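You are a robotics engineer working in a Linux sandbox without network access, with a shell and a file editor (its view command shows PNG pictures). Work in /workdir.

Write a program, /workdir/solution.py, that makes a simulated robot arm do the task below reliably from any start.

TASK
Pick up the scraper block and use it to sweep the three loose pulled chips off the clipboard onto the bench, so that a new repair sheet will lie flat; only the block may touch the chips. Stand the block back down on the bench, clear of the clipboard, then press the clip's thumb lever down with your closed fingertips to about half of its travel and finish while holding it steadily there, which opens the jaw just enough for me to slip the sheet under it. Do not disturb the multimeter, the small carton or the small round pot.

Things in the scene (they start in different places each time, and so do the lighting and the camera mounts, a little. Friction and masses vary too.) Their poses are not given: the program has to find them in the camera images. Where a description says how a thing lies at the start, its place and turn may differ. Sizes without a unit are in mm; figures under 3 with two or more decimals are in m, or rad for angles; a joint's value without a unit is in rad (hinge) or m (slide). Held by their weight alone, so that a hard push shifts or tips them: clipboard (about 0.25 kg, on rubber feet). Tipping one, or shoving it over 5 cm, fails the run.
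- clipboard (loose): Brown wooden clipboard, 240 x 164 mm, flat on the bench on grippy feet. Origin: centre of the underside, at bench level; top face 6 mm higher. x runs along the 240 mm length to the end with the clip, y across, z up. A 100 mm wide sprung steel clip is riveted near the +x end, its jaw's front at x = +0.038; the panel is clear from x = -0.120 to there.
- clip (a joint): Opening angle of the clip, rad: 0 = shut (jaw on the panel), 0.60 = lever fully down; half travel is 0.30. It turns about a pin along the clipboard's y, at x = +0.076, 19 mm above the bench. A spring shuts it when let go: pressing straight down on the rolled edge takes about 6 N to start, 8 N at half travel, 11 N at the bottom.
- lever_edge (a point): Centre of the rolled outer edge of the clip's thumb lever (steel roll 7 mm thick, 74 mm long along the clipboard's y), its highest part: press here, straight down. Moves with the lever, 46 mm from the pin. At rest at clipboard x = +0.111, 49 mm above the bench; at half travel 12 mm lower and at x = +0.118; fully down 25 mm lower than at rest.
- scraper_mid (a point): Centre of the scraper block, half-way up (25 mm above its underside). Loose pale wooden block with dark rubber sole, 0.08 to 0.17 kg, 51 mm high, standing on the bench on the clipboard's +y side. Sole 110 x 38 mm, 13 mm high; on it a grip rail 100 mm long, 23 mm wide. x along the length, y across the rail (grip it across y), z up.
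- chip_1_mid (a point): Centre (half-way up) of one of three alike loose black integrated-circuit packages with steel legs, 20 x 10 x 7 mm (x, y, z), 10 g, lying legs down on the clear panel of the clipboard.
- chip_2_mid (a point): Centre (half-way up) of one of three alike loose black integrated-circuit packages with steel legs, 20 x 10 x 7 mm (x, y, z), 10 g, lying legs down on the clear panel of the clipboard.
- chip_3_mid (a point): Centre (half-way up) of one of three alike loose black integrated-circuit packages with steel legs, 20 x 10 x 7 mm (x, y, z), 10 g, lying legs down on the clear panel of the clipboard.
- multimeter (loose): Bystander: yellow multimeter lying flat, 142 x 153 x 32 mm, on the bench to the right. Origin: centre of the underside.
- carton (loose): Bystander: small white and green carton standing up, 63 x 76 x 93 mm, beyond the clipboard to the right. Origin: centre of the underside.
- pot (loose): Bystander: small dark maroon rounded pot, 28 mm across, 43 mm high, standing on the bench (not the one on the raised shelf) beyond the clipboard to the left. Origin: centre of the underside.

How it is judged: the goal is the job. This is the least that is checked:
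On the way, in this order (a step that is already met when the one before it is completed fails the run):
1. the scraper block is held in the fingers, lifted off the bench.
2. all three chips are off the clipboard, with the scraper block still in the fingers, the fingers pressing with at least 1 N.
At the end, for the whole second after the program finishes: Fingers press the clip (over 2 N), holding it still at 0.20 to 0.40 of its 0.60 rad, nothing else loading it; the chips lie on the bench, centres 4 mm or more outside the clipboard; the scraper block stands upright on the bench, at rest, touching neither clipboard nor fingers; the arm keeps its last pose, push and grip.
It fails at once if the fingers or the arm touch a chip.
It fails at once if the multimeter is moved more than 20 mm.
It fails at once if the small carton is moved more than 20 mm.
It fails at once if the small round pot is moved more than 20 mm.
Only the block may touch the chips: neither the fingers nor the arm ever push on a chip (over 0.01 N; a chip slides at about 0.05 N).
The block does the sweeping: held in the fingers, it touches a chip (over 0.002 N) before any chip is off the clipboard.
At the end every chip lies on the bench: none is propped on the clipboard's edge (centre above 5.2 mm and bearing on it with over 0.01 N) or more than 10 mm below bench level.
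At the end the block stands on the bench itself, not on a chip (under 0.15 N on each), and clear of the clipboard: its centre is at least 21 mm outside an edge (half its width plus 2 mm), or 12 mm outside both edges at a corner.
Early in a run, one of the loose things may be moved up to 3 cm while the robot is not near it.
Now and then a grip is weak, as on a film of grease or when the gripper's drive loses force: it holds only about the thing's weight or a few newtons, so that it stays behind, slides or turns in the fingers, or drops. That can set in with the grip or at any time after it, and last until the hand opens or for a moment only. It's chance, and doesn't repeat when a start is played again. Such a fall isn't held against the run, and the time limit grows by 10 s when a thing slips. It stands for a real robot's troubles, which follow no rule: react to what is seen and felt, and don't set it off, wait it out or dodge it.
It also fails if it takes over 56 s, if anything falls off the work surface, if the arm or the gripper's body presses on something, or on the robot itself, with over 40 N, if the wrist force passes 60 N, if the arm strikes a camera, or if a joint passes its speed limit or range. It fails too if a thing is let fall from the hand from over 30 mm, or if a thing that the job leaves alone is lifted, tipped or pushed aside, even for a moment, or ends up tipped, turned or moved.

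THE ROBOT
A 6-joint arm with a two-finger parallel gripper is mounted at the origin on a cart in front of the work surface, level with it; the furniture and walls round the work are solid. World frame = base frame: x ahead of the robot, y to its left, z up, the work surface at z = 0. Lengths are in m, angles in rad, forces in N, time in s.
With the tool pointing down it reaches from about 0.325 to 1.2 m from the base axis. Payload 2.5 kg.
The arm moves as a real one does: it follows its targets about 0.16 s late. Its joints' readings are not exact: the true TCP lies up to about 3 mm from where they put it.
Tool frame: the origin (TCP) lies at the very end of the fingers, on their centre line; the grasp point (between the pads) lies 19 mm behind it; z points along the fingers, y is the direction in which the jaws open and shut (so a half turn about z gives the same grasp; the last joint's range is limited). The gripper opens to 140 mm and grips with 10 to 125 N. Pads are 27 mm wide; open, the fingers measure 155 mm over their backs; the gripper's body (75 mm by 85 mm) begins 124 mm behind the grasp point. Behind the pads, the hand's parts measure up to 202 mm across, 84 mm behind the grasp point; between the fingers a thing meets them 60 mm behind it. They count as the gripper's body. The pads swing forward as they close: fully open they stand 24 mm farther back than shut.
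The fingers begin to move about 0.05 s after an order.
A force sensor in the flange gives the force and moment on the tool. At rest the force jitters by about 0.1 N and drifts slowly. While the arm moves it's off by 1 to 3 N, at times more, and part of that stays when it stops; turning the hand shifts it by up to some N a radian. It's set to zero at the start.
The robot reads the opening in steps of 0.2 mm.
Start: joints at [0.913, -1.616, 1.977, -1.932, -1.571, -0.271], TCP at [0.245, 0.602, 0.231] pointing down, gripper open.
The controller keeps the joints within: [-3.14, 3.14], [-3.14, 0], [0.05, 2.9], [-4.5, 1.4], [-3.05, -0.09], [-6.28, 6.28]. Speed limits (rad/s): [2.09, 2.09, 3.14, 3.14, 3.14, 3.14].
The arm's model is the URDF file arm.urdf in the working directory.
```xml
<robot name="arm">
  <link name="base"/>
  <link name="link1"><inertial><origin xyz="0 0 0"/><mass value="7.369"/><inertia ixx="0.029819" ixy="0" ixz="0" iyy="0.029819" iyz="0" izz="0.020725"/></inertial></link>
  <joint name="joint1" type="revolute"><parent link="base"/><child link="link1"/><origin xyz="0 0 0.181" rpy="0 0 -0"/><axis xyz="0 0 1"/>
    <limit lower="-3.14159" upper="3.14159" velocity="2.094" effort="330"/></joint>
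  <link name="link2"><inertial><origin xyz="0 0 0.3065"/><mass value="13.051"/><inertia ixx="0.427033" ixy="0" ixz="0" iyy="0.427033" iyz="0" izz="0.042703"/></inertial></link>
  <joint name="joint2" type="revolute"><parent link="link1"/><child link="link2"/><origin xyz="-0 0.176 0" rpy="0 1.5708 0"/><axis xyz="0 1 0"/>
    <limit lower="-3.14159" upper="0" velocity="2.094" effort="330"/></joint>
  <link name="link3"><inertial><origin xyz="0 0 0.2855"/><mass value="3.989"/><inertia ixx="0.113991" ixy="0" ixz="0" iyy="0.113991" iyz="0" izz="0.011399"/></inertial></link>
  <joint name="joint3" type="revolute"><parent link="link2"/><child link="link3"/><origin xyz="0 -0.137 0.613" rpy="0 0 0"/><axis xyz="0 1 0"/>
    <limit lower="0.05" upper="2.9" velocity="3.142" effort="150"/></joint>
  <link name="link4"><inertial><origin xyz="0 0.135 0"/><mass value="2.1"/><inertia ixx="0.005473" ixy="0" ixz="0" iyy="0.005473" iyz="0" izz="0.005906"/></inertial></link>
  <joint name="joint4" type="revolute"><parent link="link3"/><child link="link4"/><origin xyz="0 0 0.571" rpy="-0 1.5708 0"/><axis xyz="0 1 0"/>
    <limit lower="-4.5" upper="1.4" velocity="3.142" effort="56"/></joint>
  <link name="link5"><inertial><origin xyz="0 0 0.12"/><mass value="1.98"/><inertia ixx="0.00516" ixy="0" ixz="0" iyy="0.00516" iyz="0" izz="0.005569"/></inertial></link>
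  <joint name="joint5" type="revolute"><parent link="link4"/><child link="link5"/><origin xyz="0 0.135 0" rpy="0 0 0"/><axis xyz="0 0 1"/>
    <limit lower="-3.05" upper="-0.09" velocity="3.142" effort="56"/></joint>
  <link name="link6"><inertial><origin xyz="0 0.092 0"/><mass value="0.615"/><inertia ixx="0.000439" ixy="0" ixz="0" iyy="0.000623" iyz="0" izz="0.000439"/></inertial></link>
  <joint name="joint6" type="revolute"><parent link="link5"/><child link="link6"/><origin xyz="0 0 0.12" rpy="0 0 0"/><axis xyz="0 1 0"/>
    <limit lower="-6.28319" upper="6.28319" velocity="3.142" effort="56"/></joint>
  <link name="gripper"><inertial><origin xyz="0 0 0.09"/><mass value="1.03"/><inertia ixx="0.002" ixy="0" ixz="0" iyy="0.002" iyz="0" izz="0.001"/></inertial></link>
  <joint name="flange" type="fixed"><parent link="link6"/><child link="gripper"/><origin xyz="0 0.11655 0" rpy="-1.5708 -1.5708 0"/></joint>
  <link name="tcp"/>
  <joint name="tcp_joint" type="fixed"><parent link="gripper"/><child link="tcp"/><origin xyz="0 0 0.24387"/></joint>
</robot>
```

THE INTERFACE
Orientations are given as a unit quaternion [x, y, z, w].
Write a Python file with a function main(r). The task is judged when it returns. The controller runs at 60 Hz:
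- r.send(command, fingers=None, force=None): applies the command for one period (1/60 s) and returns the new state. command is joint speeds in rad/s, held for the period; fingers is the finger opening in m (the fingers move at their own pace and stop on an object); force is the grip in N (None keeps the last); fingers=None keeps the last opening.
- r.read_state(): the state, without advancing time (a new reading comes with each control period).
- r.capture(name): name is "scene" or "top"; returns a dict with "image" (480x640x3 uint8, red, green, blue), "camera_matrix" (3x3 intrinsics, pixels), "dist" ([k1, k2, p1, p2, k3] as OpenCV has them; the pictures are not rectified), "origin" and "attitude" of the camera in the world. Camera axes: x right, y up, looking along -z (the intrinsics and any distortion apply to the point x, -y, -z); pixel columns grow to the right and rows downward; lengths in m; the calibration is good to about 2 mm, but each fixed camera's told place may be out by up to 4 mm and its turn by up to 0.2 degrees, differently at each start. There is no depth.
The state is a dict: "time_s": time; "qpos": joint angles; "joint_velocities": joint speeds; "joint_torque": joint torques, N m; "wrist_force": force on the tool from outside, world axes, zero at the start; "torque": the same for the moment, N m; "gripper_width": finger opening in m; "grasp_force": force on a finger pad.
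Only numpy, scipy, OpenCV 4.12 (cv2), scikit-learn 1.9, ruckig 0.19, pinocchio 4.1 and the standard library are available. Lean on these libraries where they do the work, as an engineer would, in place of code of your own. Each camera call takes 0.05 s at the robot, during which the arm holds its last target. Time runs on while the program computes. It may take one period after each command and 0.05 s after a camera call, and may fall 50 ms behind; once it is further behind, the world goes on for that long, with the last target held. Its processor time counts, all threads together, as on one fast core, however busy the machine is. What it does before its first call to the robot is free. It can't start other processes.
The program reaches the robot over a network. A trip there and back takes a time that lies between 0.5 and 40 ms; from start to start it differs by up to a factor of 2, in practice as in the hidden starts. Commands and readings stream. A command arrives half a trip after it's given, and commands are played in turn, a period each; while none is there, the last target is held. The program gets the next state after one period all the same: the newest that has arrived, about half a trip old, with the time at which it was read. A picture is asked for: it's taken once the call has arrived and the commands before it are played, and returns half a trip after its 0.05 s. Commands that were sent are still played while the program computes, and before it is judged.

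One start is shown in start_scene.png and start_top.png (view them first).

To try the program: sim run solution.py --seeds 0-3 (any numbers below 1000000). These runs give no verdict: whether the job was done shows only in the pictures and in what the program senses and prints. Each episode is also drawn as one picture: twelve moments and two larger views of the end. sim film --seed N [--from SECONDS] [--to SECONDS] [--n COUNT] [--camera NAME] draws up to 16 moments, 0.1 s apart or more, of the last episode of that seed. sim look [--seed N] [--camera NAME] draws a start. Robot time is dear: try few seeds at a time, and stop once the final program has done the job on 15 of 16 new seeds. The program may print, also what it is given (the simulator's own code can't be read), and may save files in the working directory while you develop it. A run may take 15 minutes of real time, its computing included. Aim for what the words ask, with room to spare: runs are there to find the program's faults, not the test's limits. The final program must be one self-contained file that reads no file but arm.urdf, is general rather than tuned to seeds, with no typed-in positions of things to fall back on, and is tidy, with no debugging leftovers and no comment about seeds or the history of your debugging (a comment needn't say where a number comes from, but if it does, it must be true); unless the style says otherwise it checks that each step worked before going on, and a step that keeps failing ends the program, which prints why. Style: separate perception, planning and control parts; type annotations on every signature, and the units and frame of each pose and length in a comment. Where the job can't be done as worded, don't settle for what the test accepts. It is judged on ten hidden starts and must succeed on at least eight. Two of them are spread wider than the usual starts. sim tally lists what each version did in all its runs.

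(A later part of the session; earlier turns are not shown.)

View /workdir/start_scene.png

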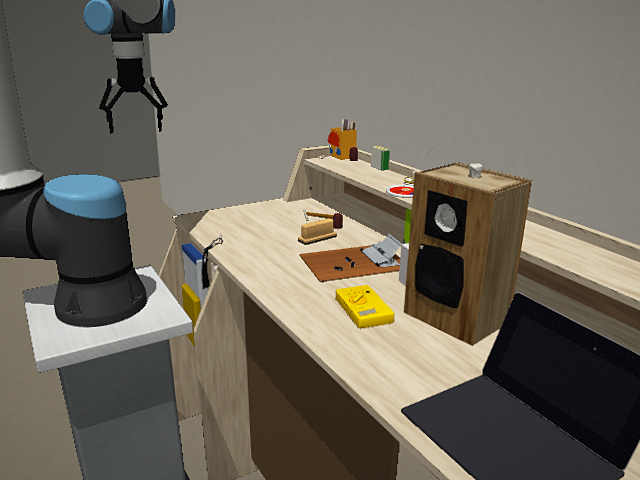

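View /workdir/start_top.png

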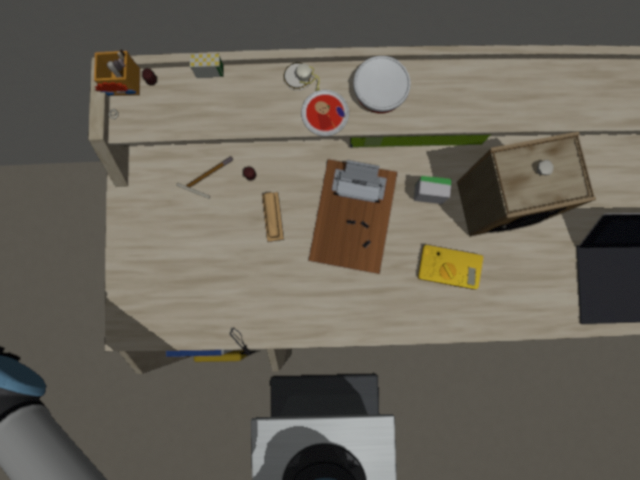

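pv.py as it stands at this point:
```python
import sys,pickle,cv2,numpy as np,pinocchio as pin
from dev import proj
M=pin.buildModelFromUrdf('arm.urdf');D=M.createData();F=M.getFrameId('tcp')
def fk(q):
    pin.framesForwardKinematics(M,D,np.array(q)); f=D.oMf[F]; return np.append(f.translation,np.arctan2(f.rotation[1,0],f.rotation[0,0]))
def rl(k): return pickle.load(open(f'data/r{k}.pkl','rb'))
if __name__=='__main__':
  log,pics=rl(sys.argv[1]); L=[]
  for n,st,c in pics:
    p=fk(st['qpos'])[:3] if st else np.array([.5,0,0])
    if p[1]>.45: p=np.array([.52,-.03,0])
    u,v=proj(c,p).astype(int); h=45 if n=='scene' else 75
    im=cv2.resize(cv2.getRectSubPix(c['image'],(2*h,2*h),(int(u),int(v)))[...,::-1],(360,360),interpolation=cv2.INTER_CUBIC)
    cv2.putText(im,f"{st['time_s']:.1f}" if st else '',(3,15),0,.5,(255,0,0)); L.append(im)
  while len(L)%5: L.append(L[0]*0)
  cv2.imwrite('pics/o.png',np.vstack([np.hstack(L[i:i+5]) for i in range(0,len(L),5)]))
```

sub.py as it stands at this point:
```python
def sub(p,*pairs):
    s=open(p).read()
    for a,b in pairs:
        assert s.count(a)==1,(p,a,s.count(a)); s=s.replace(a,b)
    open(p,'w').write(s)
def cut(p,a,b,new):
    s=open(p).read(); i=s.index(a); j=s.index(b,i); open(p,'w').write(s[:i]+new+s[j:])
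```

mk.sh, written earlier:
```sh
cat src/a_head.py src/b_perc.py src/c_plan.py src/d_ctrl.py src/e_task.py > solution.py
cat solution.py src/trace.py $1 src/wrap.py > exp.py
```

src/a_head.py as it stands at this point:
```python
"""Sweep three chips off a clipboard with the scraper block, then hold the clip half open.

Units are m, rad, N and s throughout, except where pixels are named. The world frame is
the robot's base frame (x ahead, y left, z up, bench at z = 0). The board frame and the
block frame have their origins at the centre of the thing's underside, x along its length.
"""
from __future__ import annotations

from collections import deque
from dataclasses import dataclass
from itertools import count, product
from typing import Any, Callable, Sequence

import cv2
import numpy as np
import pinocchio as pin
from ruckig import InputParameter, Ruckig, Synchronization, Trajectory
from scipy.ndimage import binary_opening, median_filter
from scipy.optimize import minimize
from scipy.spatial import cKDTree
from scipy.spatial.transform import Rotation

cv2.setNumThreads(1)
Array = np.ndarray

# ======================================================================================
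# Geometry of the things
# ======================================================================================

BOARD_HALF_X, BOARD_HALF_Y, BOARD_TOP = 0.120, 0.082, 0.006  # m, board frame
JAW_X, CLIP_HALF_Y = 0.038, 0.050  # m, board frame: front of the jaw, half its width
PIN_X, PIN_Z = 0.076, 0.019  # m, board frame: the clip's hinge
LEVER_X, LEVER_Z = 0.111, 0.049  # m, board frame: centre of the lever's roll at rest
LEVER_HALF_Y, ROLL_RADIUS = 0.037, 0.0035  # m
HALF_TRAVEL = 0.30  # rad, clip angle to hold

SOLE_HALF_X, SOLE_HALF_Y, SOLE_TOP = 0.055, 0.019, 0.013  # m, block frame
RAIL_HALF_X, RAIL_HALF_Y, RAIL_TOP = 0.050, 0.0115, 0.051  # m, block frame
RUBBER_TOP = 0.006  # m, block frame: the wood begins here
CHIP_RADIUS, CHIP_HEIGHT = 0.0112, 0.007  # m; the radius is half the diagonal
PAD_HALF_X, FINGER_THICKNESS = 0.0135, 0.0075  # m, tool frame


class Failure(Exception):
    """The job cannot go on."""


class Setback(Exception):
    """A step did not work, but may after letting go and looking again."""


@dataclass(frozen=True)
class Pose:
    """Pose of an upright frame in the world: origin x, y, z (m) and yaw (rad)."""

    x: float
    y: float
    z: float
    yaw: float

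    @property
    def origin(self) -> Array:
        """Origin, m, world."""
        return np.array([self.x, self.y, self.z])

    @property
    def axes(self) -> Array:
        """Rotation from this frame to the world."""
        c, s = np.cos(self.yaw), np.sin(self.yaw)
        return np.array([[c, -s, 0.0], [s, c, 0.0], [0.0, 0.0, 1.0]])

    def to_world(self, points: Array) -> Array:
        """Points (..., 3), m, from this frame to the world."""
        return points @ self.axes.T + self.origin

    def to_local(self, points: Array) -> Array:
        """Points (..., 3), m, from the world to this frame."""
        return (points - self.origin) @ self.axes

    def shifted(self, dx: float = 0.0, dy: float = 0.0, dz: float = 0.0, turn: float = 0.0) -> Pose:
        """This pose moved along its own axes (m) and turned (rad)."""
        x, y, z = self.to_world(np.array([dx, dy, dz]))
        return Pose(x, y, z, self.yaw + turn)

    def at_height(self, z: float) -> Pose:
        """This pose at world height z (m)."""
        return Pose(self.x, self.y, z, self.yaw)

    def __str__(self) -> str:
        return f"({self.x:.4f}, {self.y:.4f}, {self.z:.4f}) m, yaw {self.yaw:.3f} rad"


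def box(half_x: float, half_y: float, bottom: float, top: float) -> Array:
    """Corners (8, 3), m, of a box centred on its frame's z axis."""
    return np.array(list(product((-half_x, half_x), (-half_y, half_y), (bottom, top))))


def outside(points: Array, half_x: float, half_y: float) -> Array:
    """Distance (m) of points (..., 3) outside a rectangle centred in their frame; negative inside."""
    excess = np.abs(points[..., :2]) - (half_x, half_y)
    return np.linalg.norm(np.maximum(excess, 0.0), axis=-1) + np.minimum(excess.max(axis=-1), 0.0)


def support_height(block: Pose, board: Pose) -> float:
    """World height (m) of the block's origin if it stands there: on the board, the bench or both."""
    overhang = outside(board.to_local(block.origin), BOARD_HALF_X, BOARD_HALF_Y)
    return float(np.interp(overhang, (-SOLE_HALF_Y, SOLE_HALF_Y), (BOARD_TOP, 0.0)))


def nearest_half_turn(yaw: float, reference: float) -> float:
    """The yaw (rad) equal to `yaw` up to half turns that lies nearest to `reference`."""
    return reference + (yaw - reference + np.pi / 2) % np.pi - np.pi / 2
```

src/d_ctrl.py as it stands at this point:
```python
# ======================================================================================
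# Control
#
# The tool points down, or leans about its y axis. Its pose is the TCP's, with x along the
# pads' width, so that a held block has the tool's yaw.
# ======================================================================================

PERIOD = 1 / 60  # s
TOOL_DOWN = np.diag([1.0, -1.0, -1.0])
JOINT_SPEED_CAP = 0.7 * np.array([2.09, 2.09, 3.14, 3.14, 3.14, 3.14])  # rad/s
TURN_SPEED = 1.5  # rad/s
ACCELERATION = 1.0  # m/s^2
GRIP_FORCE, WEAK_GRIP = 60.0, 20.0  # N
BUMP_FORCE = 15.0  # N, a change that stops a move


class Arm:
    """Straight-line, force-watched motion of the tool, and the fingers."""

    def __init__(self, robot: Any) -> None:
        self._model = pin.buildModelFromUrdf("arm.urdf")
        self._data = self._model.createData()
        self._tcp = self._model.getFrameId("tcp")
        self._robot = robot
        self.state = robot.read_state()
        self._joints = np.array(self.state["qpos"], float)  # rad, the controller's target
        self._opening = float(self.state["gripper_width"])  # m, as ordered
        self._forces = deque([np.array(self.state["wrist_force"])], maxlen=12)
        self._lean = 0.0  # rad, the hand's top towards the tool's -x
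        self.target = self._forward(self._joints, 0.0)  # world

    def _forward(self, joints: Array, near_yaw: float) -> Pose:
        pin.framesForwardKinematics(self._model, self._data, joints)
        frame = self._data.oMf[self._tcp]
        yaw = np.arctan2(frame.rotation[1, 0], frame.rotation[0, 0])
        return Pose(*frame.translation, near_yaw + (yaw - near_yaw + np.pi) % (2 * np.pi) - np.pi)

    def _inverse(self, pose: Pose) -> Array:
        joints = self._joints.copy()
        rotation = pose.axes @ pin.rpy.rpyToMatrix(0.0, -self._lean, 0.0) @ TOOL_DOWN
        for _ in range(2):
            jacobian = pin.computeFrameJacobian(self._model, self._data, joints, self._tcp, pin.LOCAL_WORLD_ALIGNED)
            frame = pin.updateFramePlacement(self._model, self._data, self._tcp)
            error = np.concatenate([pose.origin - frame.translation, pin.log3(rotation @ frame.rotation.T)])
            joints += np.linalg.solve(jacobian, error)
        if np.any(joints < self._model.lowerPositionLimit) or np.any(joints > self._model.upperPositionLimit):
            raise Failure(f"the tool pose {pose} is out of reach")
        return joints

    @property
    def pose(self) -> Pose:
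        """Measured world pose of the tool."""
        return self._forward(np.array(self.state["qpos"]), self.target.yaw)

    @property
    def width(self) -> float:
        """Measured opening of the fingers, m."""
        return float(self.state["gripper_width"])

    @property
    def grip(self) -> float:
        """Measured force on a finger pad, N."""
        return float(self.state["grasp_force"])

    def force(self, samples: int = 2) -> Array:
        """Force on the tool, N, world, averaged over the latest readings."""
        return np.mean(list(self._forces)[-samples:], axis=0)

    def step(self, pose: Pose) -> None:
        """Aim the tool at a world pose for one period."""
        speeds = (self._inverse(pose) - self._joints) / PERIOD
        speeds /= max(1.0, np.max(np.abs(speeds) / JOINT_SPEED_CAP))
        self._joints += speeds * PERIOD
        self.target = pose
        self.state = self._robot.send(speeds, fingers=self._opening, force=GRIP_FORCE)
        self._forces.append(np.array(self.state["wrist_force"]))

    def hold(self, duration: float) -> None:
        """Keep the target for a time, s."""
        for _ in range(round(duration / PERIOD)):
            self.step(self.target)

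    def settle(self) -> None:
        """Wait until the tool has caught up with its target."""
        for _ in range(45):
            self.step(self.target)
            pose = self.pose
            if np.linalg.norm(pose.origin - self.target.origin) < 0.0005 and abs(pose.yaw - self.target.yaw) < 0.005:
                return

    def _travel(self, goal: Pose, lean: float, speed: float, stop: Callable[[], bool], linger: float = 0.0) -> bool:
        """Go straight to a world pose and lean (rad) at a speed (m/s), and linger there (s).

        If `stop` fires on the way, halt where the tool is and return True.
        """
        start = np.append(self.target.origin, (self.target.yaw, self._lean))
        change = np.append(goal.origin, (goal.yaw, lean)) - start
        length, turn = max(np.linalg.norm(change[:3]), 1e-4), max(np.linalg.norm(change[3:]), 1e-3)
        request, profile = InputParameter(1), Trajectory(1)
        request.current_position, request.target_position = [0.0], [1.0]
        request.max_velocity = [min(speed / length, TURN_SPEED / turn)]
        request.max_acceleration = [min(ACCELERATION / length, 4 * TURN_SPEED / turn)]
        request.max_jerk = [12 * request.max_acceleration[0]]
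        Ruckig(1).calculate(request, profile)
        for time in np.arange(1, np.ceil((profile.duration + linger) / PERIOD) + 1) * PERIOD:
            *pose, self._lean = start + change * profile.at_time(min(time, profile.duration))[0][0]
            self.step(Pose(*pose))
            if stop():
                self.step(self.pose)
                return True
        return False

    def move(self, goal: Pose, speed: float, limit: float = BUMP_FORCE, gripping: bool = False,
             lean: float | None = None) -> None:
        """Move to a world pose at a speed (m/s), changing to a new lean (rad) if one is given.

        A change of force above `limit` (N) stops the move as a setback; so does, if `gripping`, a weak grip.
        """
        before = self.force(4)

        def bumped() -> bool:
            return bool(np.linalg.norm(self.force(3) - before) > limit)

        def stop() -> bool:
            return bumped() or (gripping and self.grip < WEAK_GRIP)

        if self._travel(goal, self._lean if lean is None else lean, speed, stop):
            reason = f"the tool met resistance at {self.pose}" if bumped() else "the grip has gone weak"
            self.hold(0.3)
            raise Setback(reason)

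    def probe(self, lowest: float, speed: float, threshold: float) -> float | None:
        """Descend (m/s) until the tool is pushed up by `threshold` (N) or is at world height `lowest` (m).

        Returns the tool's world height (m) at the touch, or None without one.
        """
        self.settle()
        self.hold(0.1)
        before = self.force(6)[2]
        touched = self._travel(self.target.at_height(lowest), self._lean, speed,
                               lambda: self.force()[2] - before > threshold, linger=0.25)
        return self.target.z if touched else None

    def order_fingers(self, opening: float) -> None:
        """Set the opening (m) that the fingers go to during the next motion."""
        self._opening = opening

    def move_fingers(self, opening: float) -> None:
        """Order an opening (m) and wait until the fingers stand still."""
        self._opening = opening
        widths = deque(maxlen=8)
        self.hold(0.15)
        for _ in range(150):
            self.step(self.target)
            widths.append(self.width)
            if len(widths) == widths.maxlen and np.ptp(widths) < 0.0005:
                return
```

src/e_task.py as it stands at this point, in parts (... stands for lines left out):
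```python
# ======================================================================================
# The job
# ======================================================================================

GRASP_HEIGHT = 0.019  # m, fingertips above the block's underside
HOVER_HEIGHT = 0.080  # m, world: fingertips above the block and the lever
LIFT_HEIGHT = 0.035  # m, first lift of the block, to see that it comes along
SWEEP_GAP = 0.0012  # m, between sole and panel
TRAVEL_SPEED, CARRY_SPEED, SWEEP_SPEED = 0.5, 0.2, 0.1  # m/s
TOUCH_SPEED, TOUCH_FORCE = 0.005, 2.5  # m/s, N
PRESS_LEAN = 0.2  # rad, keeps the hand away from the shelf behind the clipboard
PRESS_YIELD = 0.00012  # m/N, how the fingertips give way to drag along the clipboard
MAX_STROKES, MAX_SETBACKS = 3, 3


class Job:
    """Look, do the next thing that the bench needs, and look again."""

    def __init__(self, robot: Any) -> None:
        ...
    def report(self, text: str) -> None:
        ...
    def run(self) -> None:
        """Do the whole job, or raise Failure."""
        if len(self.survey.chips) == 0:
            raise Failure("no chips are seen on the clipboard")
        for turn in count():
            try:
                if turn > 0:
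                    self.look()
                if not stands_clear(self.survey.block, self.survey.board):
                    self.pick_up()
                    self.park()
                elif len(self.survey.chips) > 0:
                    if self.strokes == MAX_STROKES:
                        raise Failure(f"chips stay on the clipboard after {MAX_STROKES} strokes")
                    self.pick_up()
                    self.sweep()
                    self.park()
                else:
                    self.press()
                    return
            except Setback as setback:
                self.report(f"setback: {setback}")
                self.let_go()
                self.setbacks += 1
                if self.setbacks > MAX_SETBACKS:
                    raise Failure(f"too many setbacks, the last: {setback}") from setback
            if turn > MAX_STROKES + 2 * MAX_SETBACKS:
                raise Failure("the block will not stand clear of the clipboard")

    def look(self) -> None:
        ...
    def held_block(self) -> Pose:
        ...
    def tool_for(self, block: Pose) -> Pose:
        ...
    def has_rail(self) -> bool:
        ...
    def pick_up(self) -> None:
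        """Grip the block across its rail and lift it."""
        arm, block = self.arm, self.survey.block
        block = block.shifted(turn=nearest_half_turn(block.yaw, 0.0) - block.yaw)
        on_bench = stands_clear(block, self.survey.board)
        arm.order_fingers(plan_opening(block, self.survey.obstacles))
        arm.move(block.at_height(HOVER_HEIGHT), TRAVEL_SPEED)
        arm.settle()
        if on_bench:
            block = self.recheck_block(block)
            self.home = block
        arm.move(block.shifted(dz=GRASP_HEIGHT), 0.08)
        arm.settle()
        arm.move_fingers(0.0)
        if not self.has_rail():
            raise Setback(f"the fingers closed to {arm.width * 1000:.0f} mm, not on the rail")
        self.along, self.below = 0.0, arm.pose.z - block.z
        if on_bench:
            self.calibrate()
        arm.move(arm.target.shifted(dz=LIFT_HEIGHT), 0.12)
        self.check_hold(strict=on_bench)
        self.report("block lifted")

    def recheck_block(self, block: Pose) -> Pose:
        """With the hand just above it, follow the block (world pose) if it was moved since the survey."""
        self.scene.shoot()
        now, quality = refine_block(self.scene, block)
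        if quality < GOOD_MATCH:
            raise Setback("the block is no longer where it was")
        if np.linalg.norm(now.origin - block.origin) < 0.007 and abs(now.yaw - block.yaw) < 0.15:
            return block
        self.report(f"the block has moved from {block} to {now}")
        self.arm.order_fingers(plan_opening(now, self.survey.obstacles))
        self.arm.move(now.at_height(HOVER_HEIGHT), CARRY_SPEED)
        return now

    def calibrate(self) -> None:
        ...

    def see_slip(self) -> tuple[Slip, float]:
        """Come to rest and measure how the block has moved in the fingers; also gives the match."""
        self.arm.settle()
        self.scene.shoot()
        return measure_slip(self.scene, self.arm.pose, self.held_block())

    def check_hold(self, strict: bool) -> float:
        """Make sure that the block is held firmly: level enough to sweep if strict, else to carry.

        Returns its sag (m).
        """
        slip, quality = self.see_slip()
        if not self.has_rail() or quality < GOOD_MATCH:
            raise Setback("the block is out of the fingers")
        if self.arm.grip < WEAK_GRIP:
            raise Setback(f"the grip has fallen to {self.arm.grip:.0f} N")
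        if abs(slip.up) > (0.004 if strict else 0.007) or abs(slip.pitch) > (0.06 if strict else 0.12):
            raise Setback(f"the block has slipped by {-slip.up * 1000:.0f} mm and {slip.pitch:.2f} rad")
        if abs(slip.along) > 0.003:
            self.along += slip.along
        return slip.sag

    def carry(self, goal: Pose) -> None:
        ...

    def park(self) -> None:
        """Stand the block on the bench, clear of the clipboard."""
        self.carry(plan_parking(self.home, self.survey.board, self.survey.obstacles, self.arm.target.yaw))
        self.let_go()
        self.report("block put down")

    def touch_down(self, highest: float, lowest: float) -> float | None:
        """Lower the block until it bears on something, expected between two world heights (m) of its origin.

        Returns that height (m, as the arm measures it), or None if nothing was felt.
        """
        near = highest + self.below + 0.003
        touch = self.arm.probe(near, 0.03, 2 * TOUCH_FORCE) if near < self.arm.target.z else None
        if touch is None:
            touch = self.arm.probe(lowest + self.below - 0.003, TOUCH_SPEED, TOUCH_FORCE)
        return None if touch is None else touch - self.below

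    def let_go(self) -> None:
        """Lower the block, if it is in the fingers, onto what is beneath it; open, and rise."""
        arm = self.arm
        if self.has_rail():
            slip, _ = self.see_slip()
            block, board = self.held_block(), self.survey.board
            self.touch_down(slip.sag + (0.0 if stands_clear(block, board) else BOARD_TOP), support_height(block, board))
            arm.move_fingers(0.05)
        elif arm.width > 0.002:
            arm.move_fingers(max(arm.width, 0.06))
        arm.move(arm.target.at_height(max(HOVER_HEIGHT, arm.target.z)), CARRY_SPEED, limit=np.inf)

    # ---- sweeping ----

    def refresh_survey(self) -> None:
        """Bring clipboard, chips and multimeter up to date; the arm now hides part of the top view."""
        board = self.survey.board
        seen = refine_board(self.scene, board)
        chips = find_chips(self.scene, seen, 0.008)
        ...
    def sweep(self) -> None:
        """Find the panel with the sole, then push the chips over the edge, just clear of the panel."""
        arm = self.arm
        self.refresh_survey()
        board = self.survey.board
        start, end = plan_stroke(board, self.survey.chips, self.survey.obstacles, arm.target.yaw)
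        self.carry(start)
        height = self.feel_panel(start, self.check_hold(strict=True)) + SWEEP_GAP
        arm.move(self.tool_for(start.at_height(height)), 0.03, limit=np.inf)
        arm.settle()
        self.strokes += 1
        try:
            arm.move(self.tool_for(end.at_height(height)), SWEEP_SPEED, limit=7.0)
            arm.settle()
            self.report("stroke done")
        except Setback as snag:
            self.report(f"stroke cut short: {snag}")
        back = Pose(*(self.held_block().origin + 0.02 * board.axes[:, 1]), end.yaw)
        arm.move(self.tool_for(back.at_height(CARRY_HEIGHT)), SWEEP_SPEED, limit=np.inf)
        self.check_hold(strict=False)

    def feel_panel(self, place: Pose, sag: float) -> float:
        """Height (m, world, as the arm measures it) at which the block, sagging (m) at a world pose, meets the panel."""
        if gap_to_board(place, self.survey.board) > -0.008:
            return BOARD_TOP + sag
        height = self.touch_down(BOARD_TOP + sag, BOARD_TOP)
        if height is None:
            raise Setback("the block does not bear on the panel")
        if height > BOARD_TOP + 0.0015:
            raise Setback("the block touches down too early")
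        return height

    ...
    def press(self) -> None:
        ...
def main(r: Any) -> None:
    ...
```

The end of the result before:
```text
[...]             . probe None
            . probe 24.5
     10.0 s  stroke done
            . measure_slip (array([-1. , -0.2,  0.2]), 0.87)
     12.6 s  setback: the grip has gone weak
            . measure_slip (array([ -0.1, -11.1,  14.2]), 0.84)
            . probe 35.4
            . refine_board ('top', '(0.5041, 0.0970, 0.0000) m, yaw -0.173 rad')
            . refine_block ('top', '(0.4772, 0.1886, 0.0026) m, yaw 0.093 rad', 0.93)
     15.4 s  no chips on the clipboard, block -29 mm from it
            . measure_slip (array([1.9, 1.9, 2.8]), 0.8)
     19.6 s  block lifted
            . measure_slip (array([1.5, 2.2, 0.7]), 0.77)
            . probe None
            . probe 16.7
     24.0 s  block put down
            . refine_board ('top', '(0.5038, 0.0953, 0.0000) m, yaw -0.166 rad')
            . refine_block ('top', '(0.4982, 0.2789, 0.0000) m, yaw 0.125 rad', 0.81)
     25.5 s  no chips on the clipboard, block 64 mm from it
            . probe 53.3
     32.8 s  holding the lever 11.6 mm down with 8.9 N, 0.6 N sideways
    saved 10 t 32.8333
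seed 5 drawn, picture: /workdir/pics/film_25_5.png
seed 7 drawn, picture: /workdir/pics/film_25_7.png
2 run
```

```bash
cd /workdir; python - <<'E'
from pv import *
log,pics=rl(11)
for i,(c,f,s) in enumerate(log):
    t=s['time_s']
    if (23.3<t<24.8 or 33.5<t<35.2) and i%3==0: print(round(t,2),f,(fk(s['qpos'])*1e3).round(1),s['wrist_force'].round(1),round(s['grasp_force'],1),round(s['gripper_width']*1e3,1))
for k in (2,8,9):
  log,pics=rl(k); print(k,[(round(s['time_s'],1),round(s['grasp_force']),round(s['gripper_width']*1e3)) for c,f,s in log[180:400:8]])
E
python pv.py 11
```

View /workdir/pics/o.png

```text
23.32 0.0 [468.5  83.1  55.6 163.1] [ 1.8 -0.2 -1.3] 58.4 21.3
23.42 0.0 [468.4  83.1  56.  163.1] [ 2.1 -0.5 -1.3] 58.4 21.3
23.47 0.0 [468.4  83.1  56.1 163. ] [ 2.3 -0.5 -1.2] 58.4 21.3
23.52 0.0 [468.3  83.2  56.1 162.2] [ 1.9 -0.5 -1.2] 58.4 21.3
23.57 0.0 [468.4  83.8  56.  157.6] [ 1.7 -1.2 -1.3] 58.4 21.3
23.62 0.0 [468.4  85.2  55.6 145.6] [ 1.  -1.8 -1.4] 58.7 21.3
23.67 0.0 [468.5  88.   55.  123.4] [ 1.  -2.1 -2. ] 58.7 21.3
23.72 0.0 [468.7  92.3  53.9  89.1] [ 0.5 -2.  -1.6] 13.7 22.6
23.77 0.0 [468.7  96.9  52.7  53.5] [ 2.2  2.  -2.4] 10.3 22.6
23.82 0.0 [468.6  97.7  52.4  48.9] [ 2.2  0.7 -2.1] 9.2 22.6
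23.87 0.0 [468.5  96.   52.8  63.9] [ 1.8 -0.4 -1.4] 64.7 20.7
23.92 0.0 [468.6  94.1  53.3  77.7] [ 2.1 -0.4 -0.9] 64.7 20.7
23.97 0.0 [468.6  92.7  53.7  87.1] [ 1.7 -0.8 -1. ] 64.7 20.7
24.02 0.0 [468.6  91.9  53.9  93.1] [ 2.  -0.9 -1. ] 64.7 20.7
24.07 0.0 [468.6  91.4  54.   96.7] [ 2.  -0.7 -1.4] 64.7 20.7
24.17 0.0 [468.5  90.9  54.1 100.2] [ 1.9 -0.6 -1.1] 64.7 20.7
24.22 0.0 [468.5  90.8  54.1 100.9] [ 1.9 -0.6 -1.1] 64.7 20.7
24.27 0.0 [468.5  90.8  54.2 101.3] [ 1.9 -0.7 -1.2] 64.7 20.7
24.32 0.0 [468.5  90.8  54.2 101.6] [ 2.  -0.6 -1.3] 64.7 20.7
24.37 0.0 [468.5  90.7  54.1 101.7] [ 1.9 -0.8 -1.1] 64.7 20.7
24.42 0.0 [468.6  90.7  53.8 101.8] [ 2.1 -0.7 -1. ] 64.7 20.7
24.47 0.0 [468.6  90.7  53.1 101.9] [ 2.1 -0.4 -1.4] 64.7 20.7
24.52 0.0 [468.6  90.7  52.  101.9] [ 1.8 -1.  -1.3] 64.7 20.7
24.57 0.0 [468.6  90.7  50.8 101.9] [ 2.2 -0.7 -1.4] 64.7 20.7
24.62 0.0 [468.6  90.7  49.5 101.9] [ 2.1 -0.8 -1.2] 64.7 20.7
24.67 0.0 [468.5  90.7  48.  101.9] [ 2.3 -0.8 -1. ] 64.7 20.7
24.72 0.0 [468.5  90.7  46.6 101.9] [ 2.3 -0.4 -0.9] 64.7 20.7
24.77 0.0 [468.5  90.7  45.1 101.9] [ 2.5 -0.4 -1. ] 64.7 20.7
33.54 0.0 [468.3  89.7  54.8 107.1] [ 2.1 -1.1 -1.6] 58.4 21.3
33.59 0.0 [468.3  89.7  55.1 107.1] [ 2.3 -0.7 -1.6] 58.4 21.3
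33.69 0.0 [468.2  89.8  55.4 107.1] [ 2.1 -0.9 -1.7] 58.4 21.3
33.74 0.0 [468.2  89.9  55.4 106.8] [ 2.3 -1.1 -1.8] 58.4 21.3
33.79 0.0 [468.2  90.2  55.4 103.8] [ 2.4 -2.  -1.5] 58.4 21.3
33.84 0.0 [468.3  91.3  55.1  94.7] [ 1.9 -2.  -1.1] 58.4 21.3
33.89 0.0 [468.4  93.6  54.5  76.1] [ 1.6 -2.4 -1.2] 58.4 21.3
33.94 0.0 [468.5  97.4  53.5  46. ] [ 2.1 -2.9 -0.3] 58.4 21.3
33.99 0.0 [468.7 102.9  52.1   3.2] [ 2.2 -2.7 -0. ] 58.4 21.3
34.04 0.0 [468.9 109.8  50.3 -50.8] [ 2.2 -2.3  0.2] 58.4 21.3
34.09 0.0 [ 469.2  117.8   48.2 -113. ] [ 2.1 -1.6 -0.7] 58.9 21.3
34.14 0.0 [ 469.4  126.4   45.9 -180. ] [ 2.3 -1.4 -1. ] 24.2 22.4
34.19 0.0 [ 469.6  135.2   43.6 -247.3] [ 2.3  0.2 -0.2] 9.9 22.8
34.24 0.0 [ 469.6  141.1   42.  -291.6] [ 2.8  2.9 -3.4] 66.1 20.9
34.29 0.0 [ 469.4  141.6   41.7 -293.6] [ 2.8  1.8 -1.8] 64.6 20.9
34.34 0.0 [ 469.4  138.5   42.5 -269. ] [ 2.4 -0.9 -0.9] 64.6 20.9
34.39 0.0 [ 469.5  135.2   43.5 -245.1] [ 2.  -1.7 -1.2] 64.6 20.9
34.44 0.0 [ 469.5  132.8   44.1 -228.6] [ 2.  -1.7 -1.8] 64.6 20.9
34.49 0.0 [ 469.5  131.4   44.5 -218.2] [ 2.8 -1.1 -1.1] 64.6 20.9
34.54 0.0 [ 469.5  130.5   44.8 -211.8] [ 2.6 -0.8 -1.1] 64.6 20.9
34.59 0.0 [ 469.5  130.    44.9 -208. ] [ 2.7 -1.  -1.3] 64.6 20.9
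34.69 0.0 [ 469.4  129.6   45.  -204.5] [ 2.7 -0.8 -1.4] 64.6 20.9
34.74 0.0 [ 469.4  129.5   45.  -203.7] [ 2.4 -0.8 -1.3] 64.6 20.9
34.79 0.0 [ 469.4  129.5   45.  -203.3] [ 2.4 -0.7 -1.4] 64.6 20.9
34.84 0.0 [ 469.4  129.4   45.  -203.1] [ 2.5 -0.7 -1.5] 64.6 20.9
34.89 0.0 [ 469.4  129.4   45.  -202.9] [ 2.3 -0.7 -0.8] 64.6 20.9
34.94 0.0 [ 469.4  129.4   44.7 -202.8] [ 2.6 -1.  -1.1] 64.6 20.9
34.99 0.0 [ 469.5  129.4   44.  -202.8] [ 2.6 -0.6 -1.2] 64.6 20.9
35.04 0.0 [ 469.5  129.4   42.9 -202.8] [ 2.4 -0.5 -1. ] 64.6 20.9
35.09 0.0 [ 469.5  129.4   41.7 -202.8] [ 2.2 -0.8 -1.2] 64.6 20.9
35.14 0.0 [ 469.4  129.4   40.3 -202.7] [ 2.5 -0.9 -0.8] 64.6 20.9
35.19 0.0 [ 469.4  129.4   38.9 -202.7] [ 2.7 -1.  -1.2] 64.6 20.9
2 [(3.3, 0, 80), (3.4, 0, 58), (3.5, 1, 24), (3.7, 59, 21), (3.9, 59, 21), (4.0, 59, 21), (4.1, 59, 21), (4.3, 59, 21), (4.4, 59, 21), (4.6, 59, 21), (4.8, 59, 21), (4.9, 59, 21), (5.0, 59, 21), (5.2, 59, 21), (5.3, 59, 21), (5.4, 15, 22), (5.6, 12, 22), (5.8, 15, 22), (5.9, 15, 22), (6.1, 15, 22), (6.2, 15, 22), (6.3, 15, 22), (6.5, 15, 22), (6.6, 15, 22), (6.7, 16, 22), (6.9, 16, 22), (7.0, 16, 22), (7.1, 16, 22)]
8 [(3.3, 0, 80), (3.4, 0, 66), (3.6, 0, 33), (3.7, 59, 21), (3.9, 59, 21), (4.0, 18, 22), (4.2, 17, 22), (4.3, 17, 22), (4.4, 17, 22), (4.6, 17, 22), (4.8, 17, 22), (4.9, 17, 22), (5.0, 17, 22), (5.2, 17, 22), (5.3, 17, 22), (5.5, 17, 22), (5.6, 17, 22), (5.7, 17, 22), (5.8, 17, 22), (6.0, 17, 22), (6.1, 17, 22), (6.2, 17, 22), (6.4, 17, 22), (6.5, 17, 22), (6.7, 17, 22), (6.8, 17, 22), (6.9, 17, 22), (7.0, 17, 22)]
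9 [(3.3, 0, 80), (3.4, 0, 66), (3.5, 1, 33), (3.7, 59, 21), (3.8, 10, 23), (4.0, 5, 23), (4.1, 4, 23), (4.2, 5, 23), (4.4, 5, 22), (4.5, 0, 0), (4.7, 0, 0), (4.8, 0, 0), (5.0, 0, 0), (5.1, 0, 0), (5.2, 0, 0), (5.4, 0, 0), (5.5, 0, 0), (5.6, 0, 0), (5.8, 0, 0), (5.9, 0, 0), (6.0, 0, 0), (6.2, 0, 0), (6.3, 0, 0), (6.4, 0, 0), (6.7, 0, 18), (6.8, 0, 51), (6.9, 0, 80), (7.1, 0, 80)]
```

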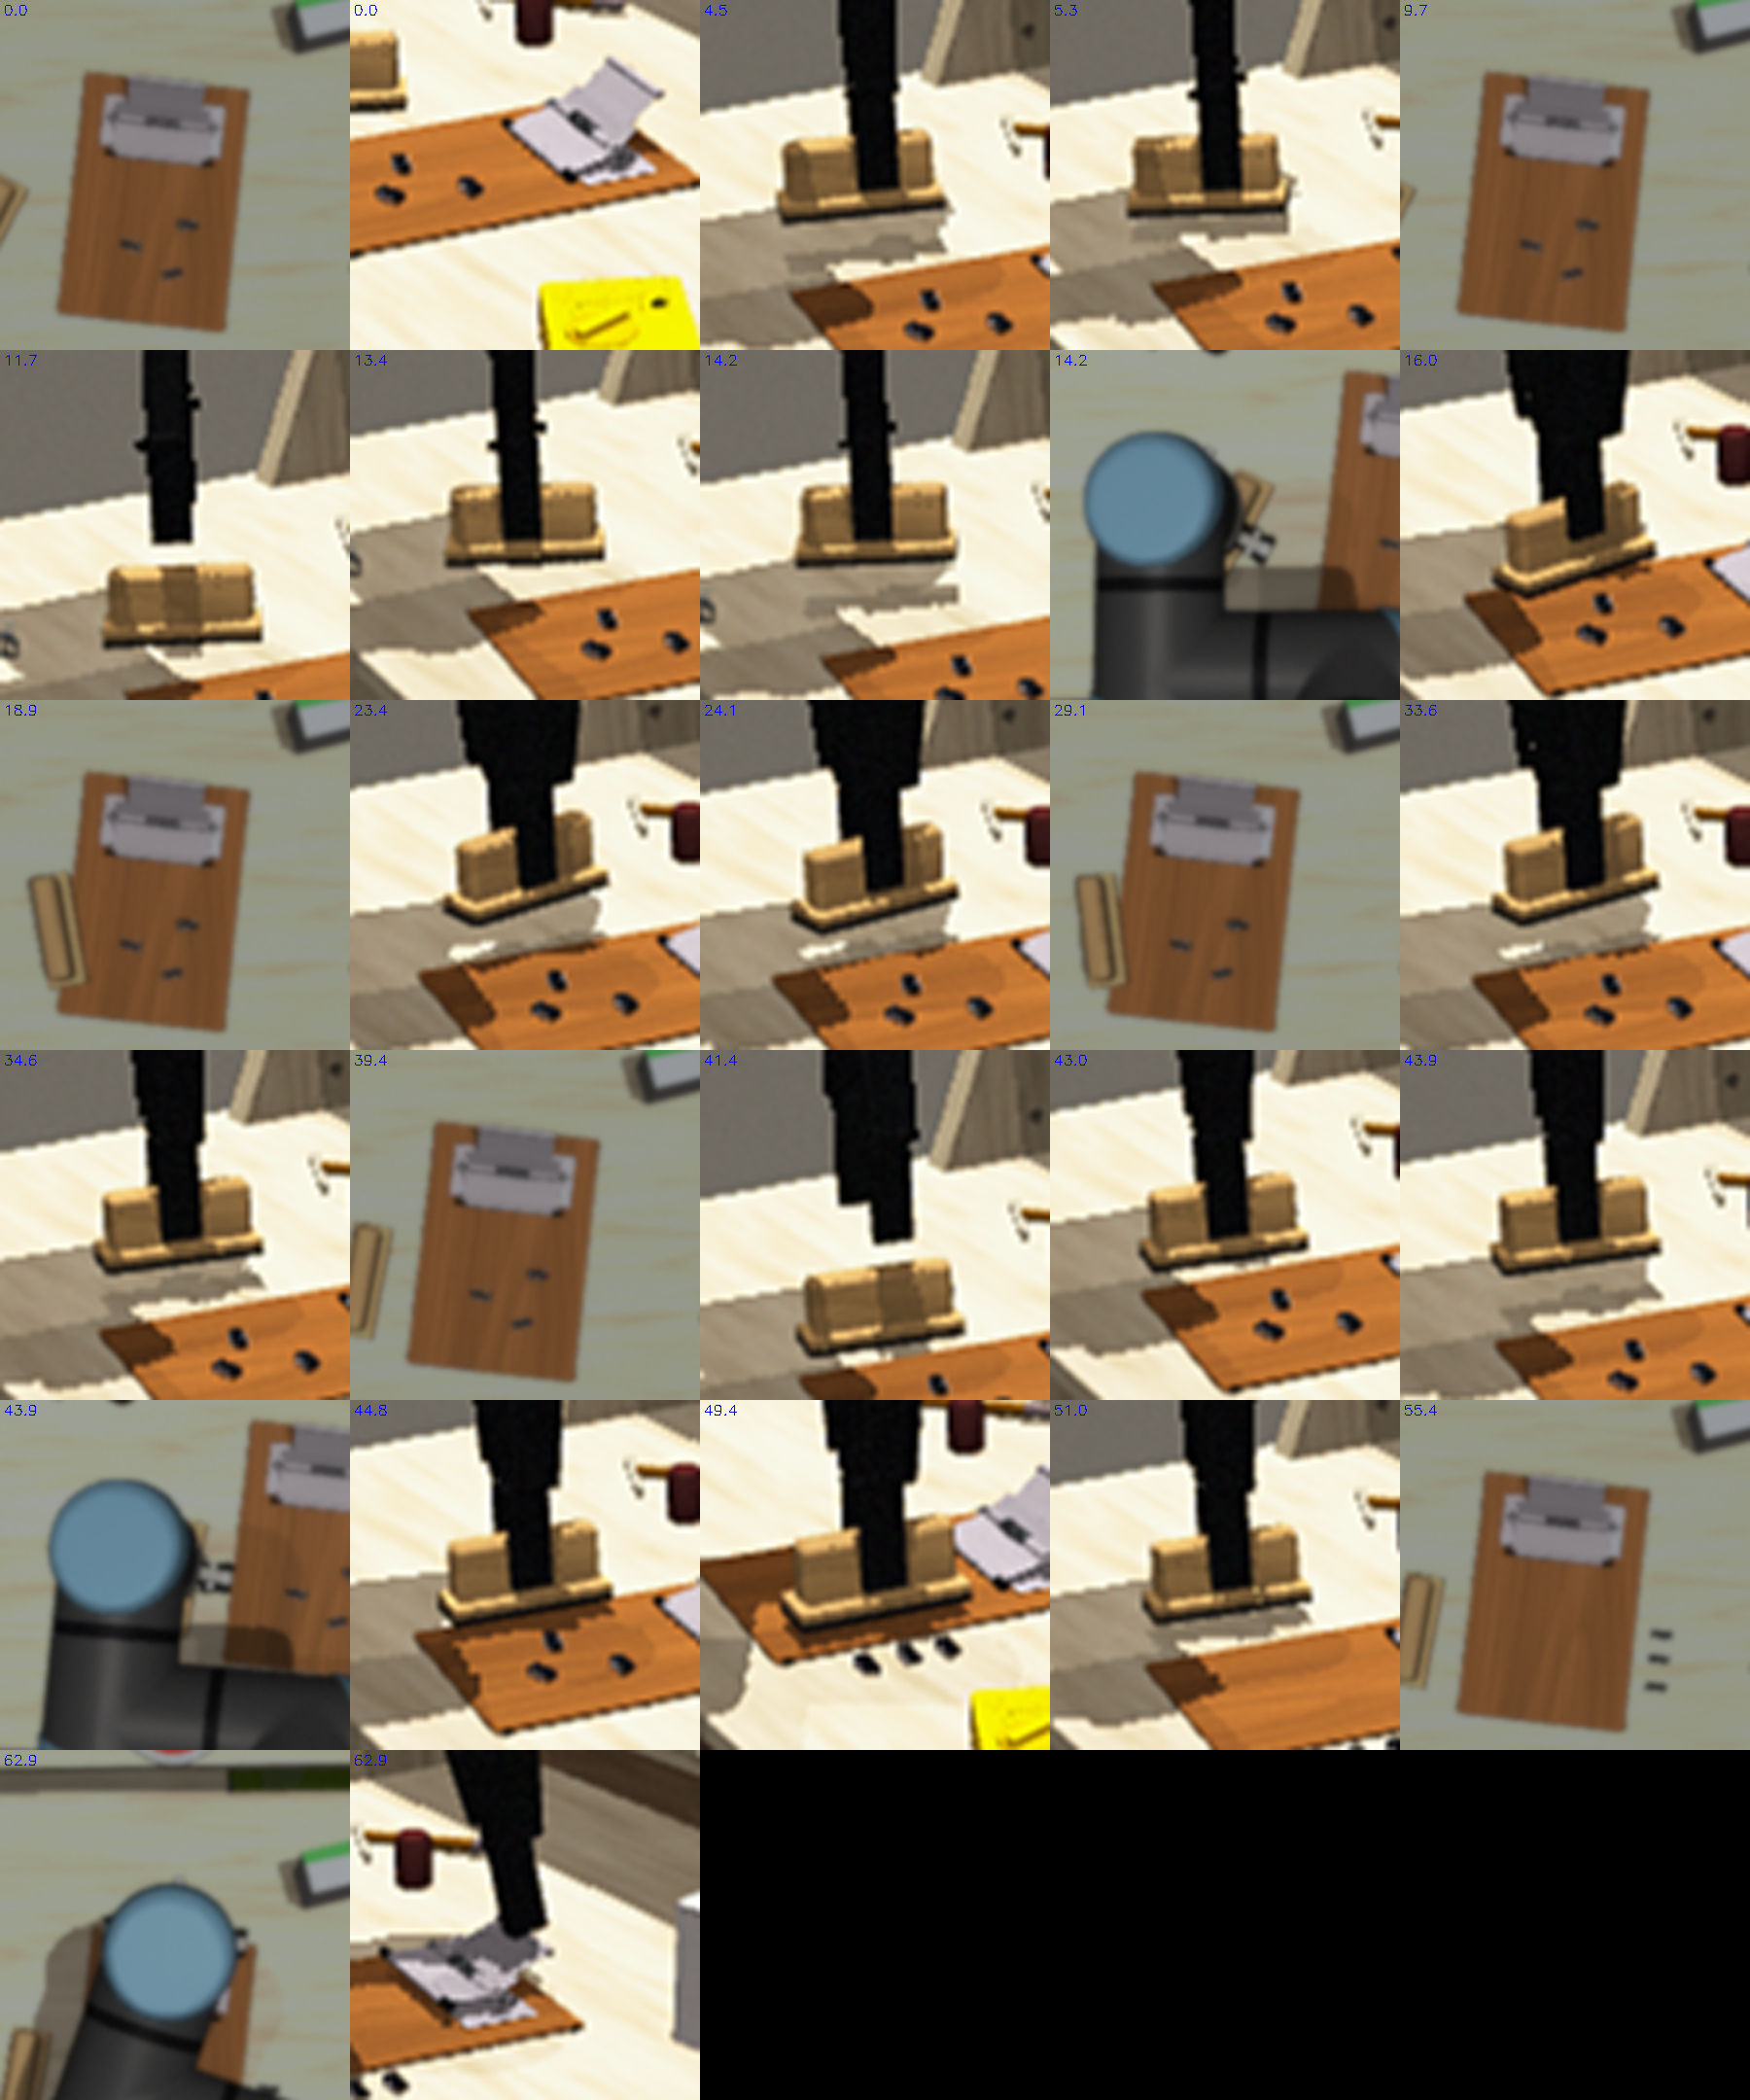

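```bash
cd /workdir; python - <<'E'
from sub import *
sub('src/a_head.py',("@dataclass(frozen=True)\nclass Pose",'''class Slipped(Setback):
    """The block is still between the fingers, but no longer held well."""


@dataclass(frozen=True)
class Pose'''))
cut('src/d_ctrl.py','    def move(','    def probe','''    def move(self, goal: Pose, speed: float, limit: float = BUMP_FORCE, gripping: bool = False,
             lean: float | None = None) -> bool:
        """Move to a world pose at a speed (m/s), changing to a new lean (rad) if one is given.

        A change of force above `limit` (N) stops the move as a setback. If `gripping`, a weak
        grip stops it too. Returns whether it arrived.
        """
        before = self.force(4)

        def bumped() -> bool:
            return bool(np.linalg.norm(self.force(3) - before) > limit)

        def weak() -> bool:
            return gripping and self.grip < WEAK_GRIP

        if not self._travel(goal, self._lean if lean is None else lean, speed, lambda: bumped() or weak()):
            return True
        if self._halt_was_bump:
            pass
        return False

''')
# tidy version: let _travel's caller learn the cause through a small closure list
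cut('src/d_ctrl.py','        before = self.force(4)\n\n        def bumped','    def probe','''        before, peak = self.force(4), 0.0

        def stop() -> bool:
            nonlocal peak
            peak = max(peak, float(np.linalg.norm(self.force(3) - before)))
            return peak > limit or (gripping and self.grip < WEAK_GRIP)

        halted = self._travel(goal, self._lean if lean is None else lean, speed, stop)
        if peak > limit:
            self.settle()
            raise Setback(f"the tool met {peak:.0f} N of resistance at {self.pose}")
        return not halted

''')
T='src/e_task.py'
sub(T,("MAX_STROKES, MAX_SETBACKS = 3, 3","MAX_STROKES, MAX_SETBACKS, MAX_REGRIPS = 3, 3, 3"))
cut(T,"        arm.move(block.shifted(dz=GRASP_HEIGHT), 0.08)","    def recheck_block",'''        self.close_on(block)
        if on_bench:
            self.calibrate()
        arm.move(arm.target.shifted(dz=LIFT_HEIGHT), 0.12)
        self.with_regrips(self.check_hold)
        self.report("block lifted")

    def close_on(self, block: Pose) -> None:
        """Bring the open fingers down round the rail of the block (world pose) and shut them."""
        arm = self.arm
        arm.move(block.shifted(dz=GRASP_HEIGHT), 0.08)
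        arm.settle()
        arm.move_fingers(0.0)
        if not self.has_rail():
            raise Setback(f"the fingers closed to {arm.width * 1000:.0f} mm, not on the rail")
        self.along, self.below = 0.0, arm.pose.z - block.z

    def with_regrips(self, action: Callable[[], Any]) -> Any:
        """Do something with the held block; after a slip, stand it down, grip it anew and try again."""
        for _ in range(MAX_REGRIPS):
            try:
                return action()
            except Slipped as slip:
                self.report(f"gripping anew: {slip}")
            block = self.release()
            self.close_on(block)
            self.arm.move(self.tool_for(block.at_height(CARRY_HEIGHT + BOARD_TOP)), 0.12)
        return action()

''')
cut(T,"    def check_hold","    def touch_down",'''    def check_hold(self, pitch_limit: float = CARRY_PITCH) -> float:
        """Make sure that the block is held firmly and level to within a limit (rad); returns its sag (m)."""
        slip, quality = self.see_slip()
        if not self.has_rail() or quality < GOOD_MATCH:
            raise Setback("the block is out of the fingers")
        if self.arm.grip < WEAK_GRIP:
            raise Slipped(f"the grip has fallen to {self.arm.grip:.0f} N")
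        if abs(self.below - slip.up - GRASP_HEIGHT) > 0.007 or abs(slip.pitch) > pitch_limit:
            raise Slipped(f"the block has slid {-slip.up * 1000:.0f} mm and turned {slip.pitch:.2f} rad")
        if abs(slip.along) > 0.003:
            self.along += slip.along
        if abs(slip.up) > 0.0015:
            self.below -= slip.up
            slip = replace(slip, up=0.0)
        return slip.sag

    def carry(self, goal: Pose) -> None:
        """Take the held block to carrying height above a world pose, checking it whenever the grip falters."""
        for _ in range(MAX_REGRIPS + 1):
            self.check_hold()
            route = plan_carry(self.held_block(), goal, self.survey.board, self.survey.obstacles)
            if all(self.arm.move(self.tool_for(point), CARRY_SPEED, limit=10.0, gripping=True) for point in route):
                return
            self.report("the grip faltered")
        raise Slipped("the grip keeps faltering")

    def park(self) -> None:
        """Stand the block on the bench, clear of the clipboard."""
        place = plan_parking(self.home, self.survey.board, self.survey.obstacles, self.arm.target.yaw)
        self.with_regrips(lambda: self.carry(place))
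        self.withdraw()
        self.report("block put down")

''')
cut(T,"    def let_go","    # ---- sweeping",'''    def release(self) -> Pose:
        """Lower the block onto what is beneath it and open the fingers; returns its world pose."""
        slip, _ = self.see_slip()
        block, board = self.held_block().shifted(slip.along), self.survey.board
        support = support_height(block, board)
        self.touch_down(slip.sag + (0.0 if stands_clear(block, board) else BOARD_TOP), support)
        self.arm.move_fingers(0.05)
        return block.at_height(support)

    def withdraw(self) -> None:
        """Free the fingers of whatever is between them, and rise."""
        arm = self.arm
        if self.has_rail():
            self.release()
        elif arm.width > 0.002:
            arm.move_fingers(max(arm.width, 0.06))
        arm.move(arm.target.at_height(max(HOVER_HEIGHT, arm.target.z)), CARRY_SPEED, limit=np.inf)

''')
sub(T,("                self.let_go()\n","                self.withdraw()\n"),
("""        self.carry(start)
        height = self.feel_panel(start, self.check_hold(strict=True)) + SWEEP_GAP
""","        height = self.with_regrips(lambda: self.reach_panel(start)) + SWEEP_GAP\n"),
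("        self.check_hold(strict=False)\n",""),
('''    def feel_panel(self, place: Pose, sag: float) -> float:
        """Height (m, world, as the arm measures it) at which the block, sagging (m) at a world pose, meets the panel."""
''','''    def reach_panel(self, place: Pose) -> float:
        """Carry the block to a world pose; returns the height (m, as the arm measures it) of the panel there."""
        self.carry(place)
        sag = self.check_hold(SWEEP_PITCH)
'''),
('raise Setback("the block does not bear','raise Slipped("the block does not bear'),
('raise Setback("the block touches','raise Slipped("the block touches'),
("BOARD_TOP + 0.0015","BOARD_TOP + 0.002"),
("SWEEP_GAP = ","CARRY_PITCH, SWEEP_PITCH = 0.12, 0.06  # rad, how far the block may hang out of level\nSWEEP_GAP = "))
sub('src/a_head.py',("import dataclass","import dataclass, replace"))
E
cat > src/inj2.py <<'E'

_mv=Arm.move; _n=[0]
def _m(s,goal,speed,limit=BUMP_FORCE,gripping=False,lean=None):
    if gripping:
        _n[0]+=1
        if _n[0] in (1,4):   # let the block slide down part-way along a carry
            a=s.target; f=.62
            _mv(s,Pose(*(a.origin+f*(goal.origin-a.origin))[:2],goal.z,a.yaw+f*(goal.yaw-a.yaw)),speed); s.settle()
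            s.order_fingers(.028); s.hold(.35); s.order_fingers(0); s.hold(.3); return False
    return _mv(s,goal,speed,limit,gripping,lean)
Arm.move=_m
E
sh mk.sh src/inj2.py; sim run exp.py --seeds 12,13 2>&1 | grep -v "plan_carry\|plan_park\|refine"
```

```text
seed 12: ran (15.66 s, 0.22 s of it while the program computed)
  peaks (forces smoothed over 0.04 s; joint_speed as a share of its limit): {'wrist_N': 1.64, 'joint_speed': 0.44}
  printed:
      2.1 s  setback: the block is no longer where it was
      4.1 s  chips on the clipboard, block 36 mm from it
      6.0 s  setback: the block is no longer where it was
      8.0 s  chips on the clipboard, block 37 mm from it
      9.9 s  setback: the block is no longer where it was
     11.9 s  chips on the clipboard, block 37 mm from it
     13.8 s  setback: the block is no longer where it was
    Stopped: too many setbacks, the last: the block is no longer where it was
    saved 12 t 14.2583
seed 13: ran (36.88 s, 0.08 s of it while the program computed)
  peaks (forces smoothed over 0.04 s; joint_speed as a share of its limit): {'wrist_N': 15.53, 'joint_speed': 0.47}
  printed:
            . measure_grip (array([2.4, 1.7, 0. ]), -1.5)
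      3.8 s  cameras corrected by (-2.4, -1.7) mm
            . measure_slip (array([ 0.2, -0.7, -2.8]), 0.89)
      4.6 s  block lifted
            . plan_stroke ([array([-44.,  57.]), array([-44., -79.])], array([-76., -55.]), array([-11.,  24.]))
            . measure_slip (array([  0.3,  -0.4, -15.3]), 0.89)
      6.3 s  the grip faltered
            . measure_slip (array([ -2.8, -13.3, -61.2]), 0.88)
      6.4 s  gripping anew: the block has slid 13 mm and turned -0.06 rad
            . measure_slip (array([ -2.5, -13.3, -61.6]), 0.88)
            . probe 35.3
            . measure_slip (array([ -0.1,   2.6, -67.6]), 0.87)
            . measure_slip (array([ -0.2,   0.2, -71.5]), 0.85)
      9.5 s  gripping anew: the block has slid -0 mm and turned -0.07 rad
            . measure_slip (array([ -0.4,   0.1, -66.6]), 0.84)
            . probe None
            . probe 24.3
            . measure_slip (array([ 1.9, -0.9, -2.9]), 0.85)
            . measure_slip (array([ 1.9, -0.9, -6. ]), 0.87)
            . probe None
            . probe 25.2
     17.2 s  stroke done
            . measure_slip (array([  1.1,  -0.5, -11.8]), 0.88)
     19.8 s  the grip faltered
            . measure_slip (array([  1.9, -11.2, -11.4]), 0.88)
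     19.8 s  gripping anew: the block has slid 11 mm and turned -0.01 rad
            . measure_slip (array([  2.6, -11.1,  -8.3]), 0.88)
            . probe 35.4
            . measure_slip (array([-0.8,  3. , -7. ]), 0.86)
            . measure_slip (array([ -0.1,  -0.7, -17.3]), 0.89)
            . probe None
            . probe 15.7
     26.3 s  block put down
     27.9 s  no chips on the clipboard, block 64 mm from it
            . probe 52.7
     35.5 s  holding the lever 11.6 mm down with 9.0 N, 2.3 N sideways
    saved 13 t 35.4833
seed 12 drawn, picture: /workdir/pics/film_27_12.png
seed 13 drawn, picture: /workdir/pics/film_27_13.png
2 run
```

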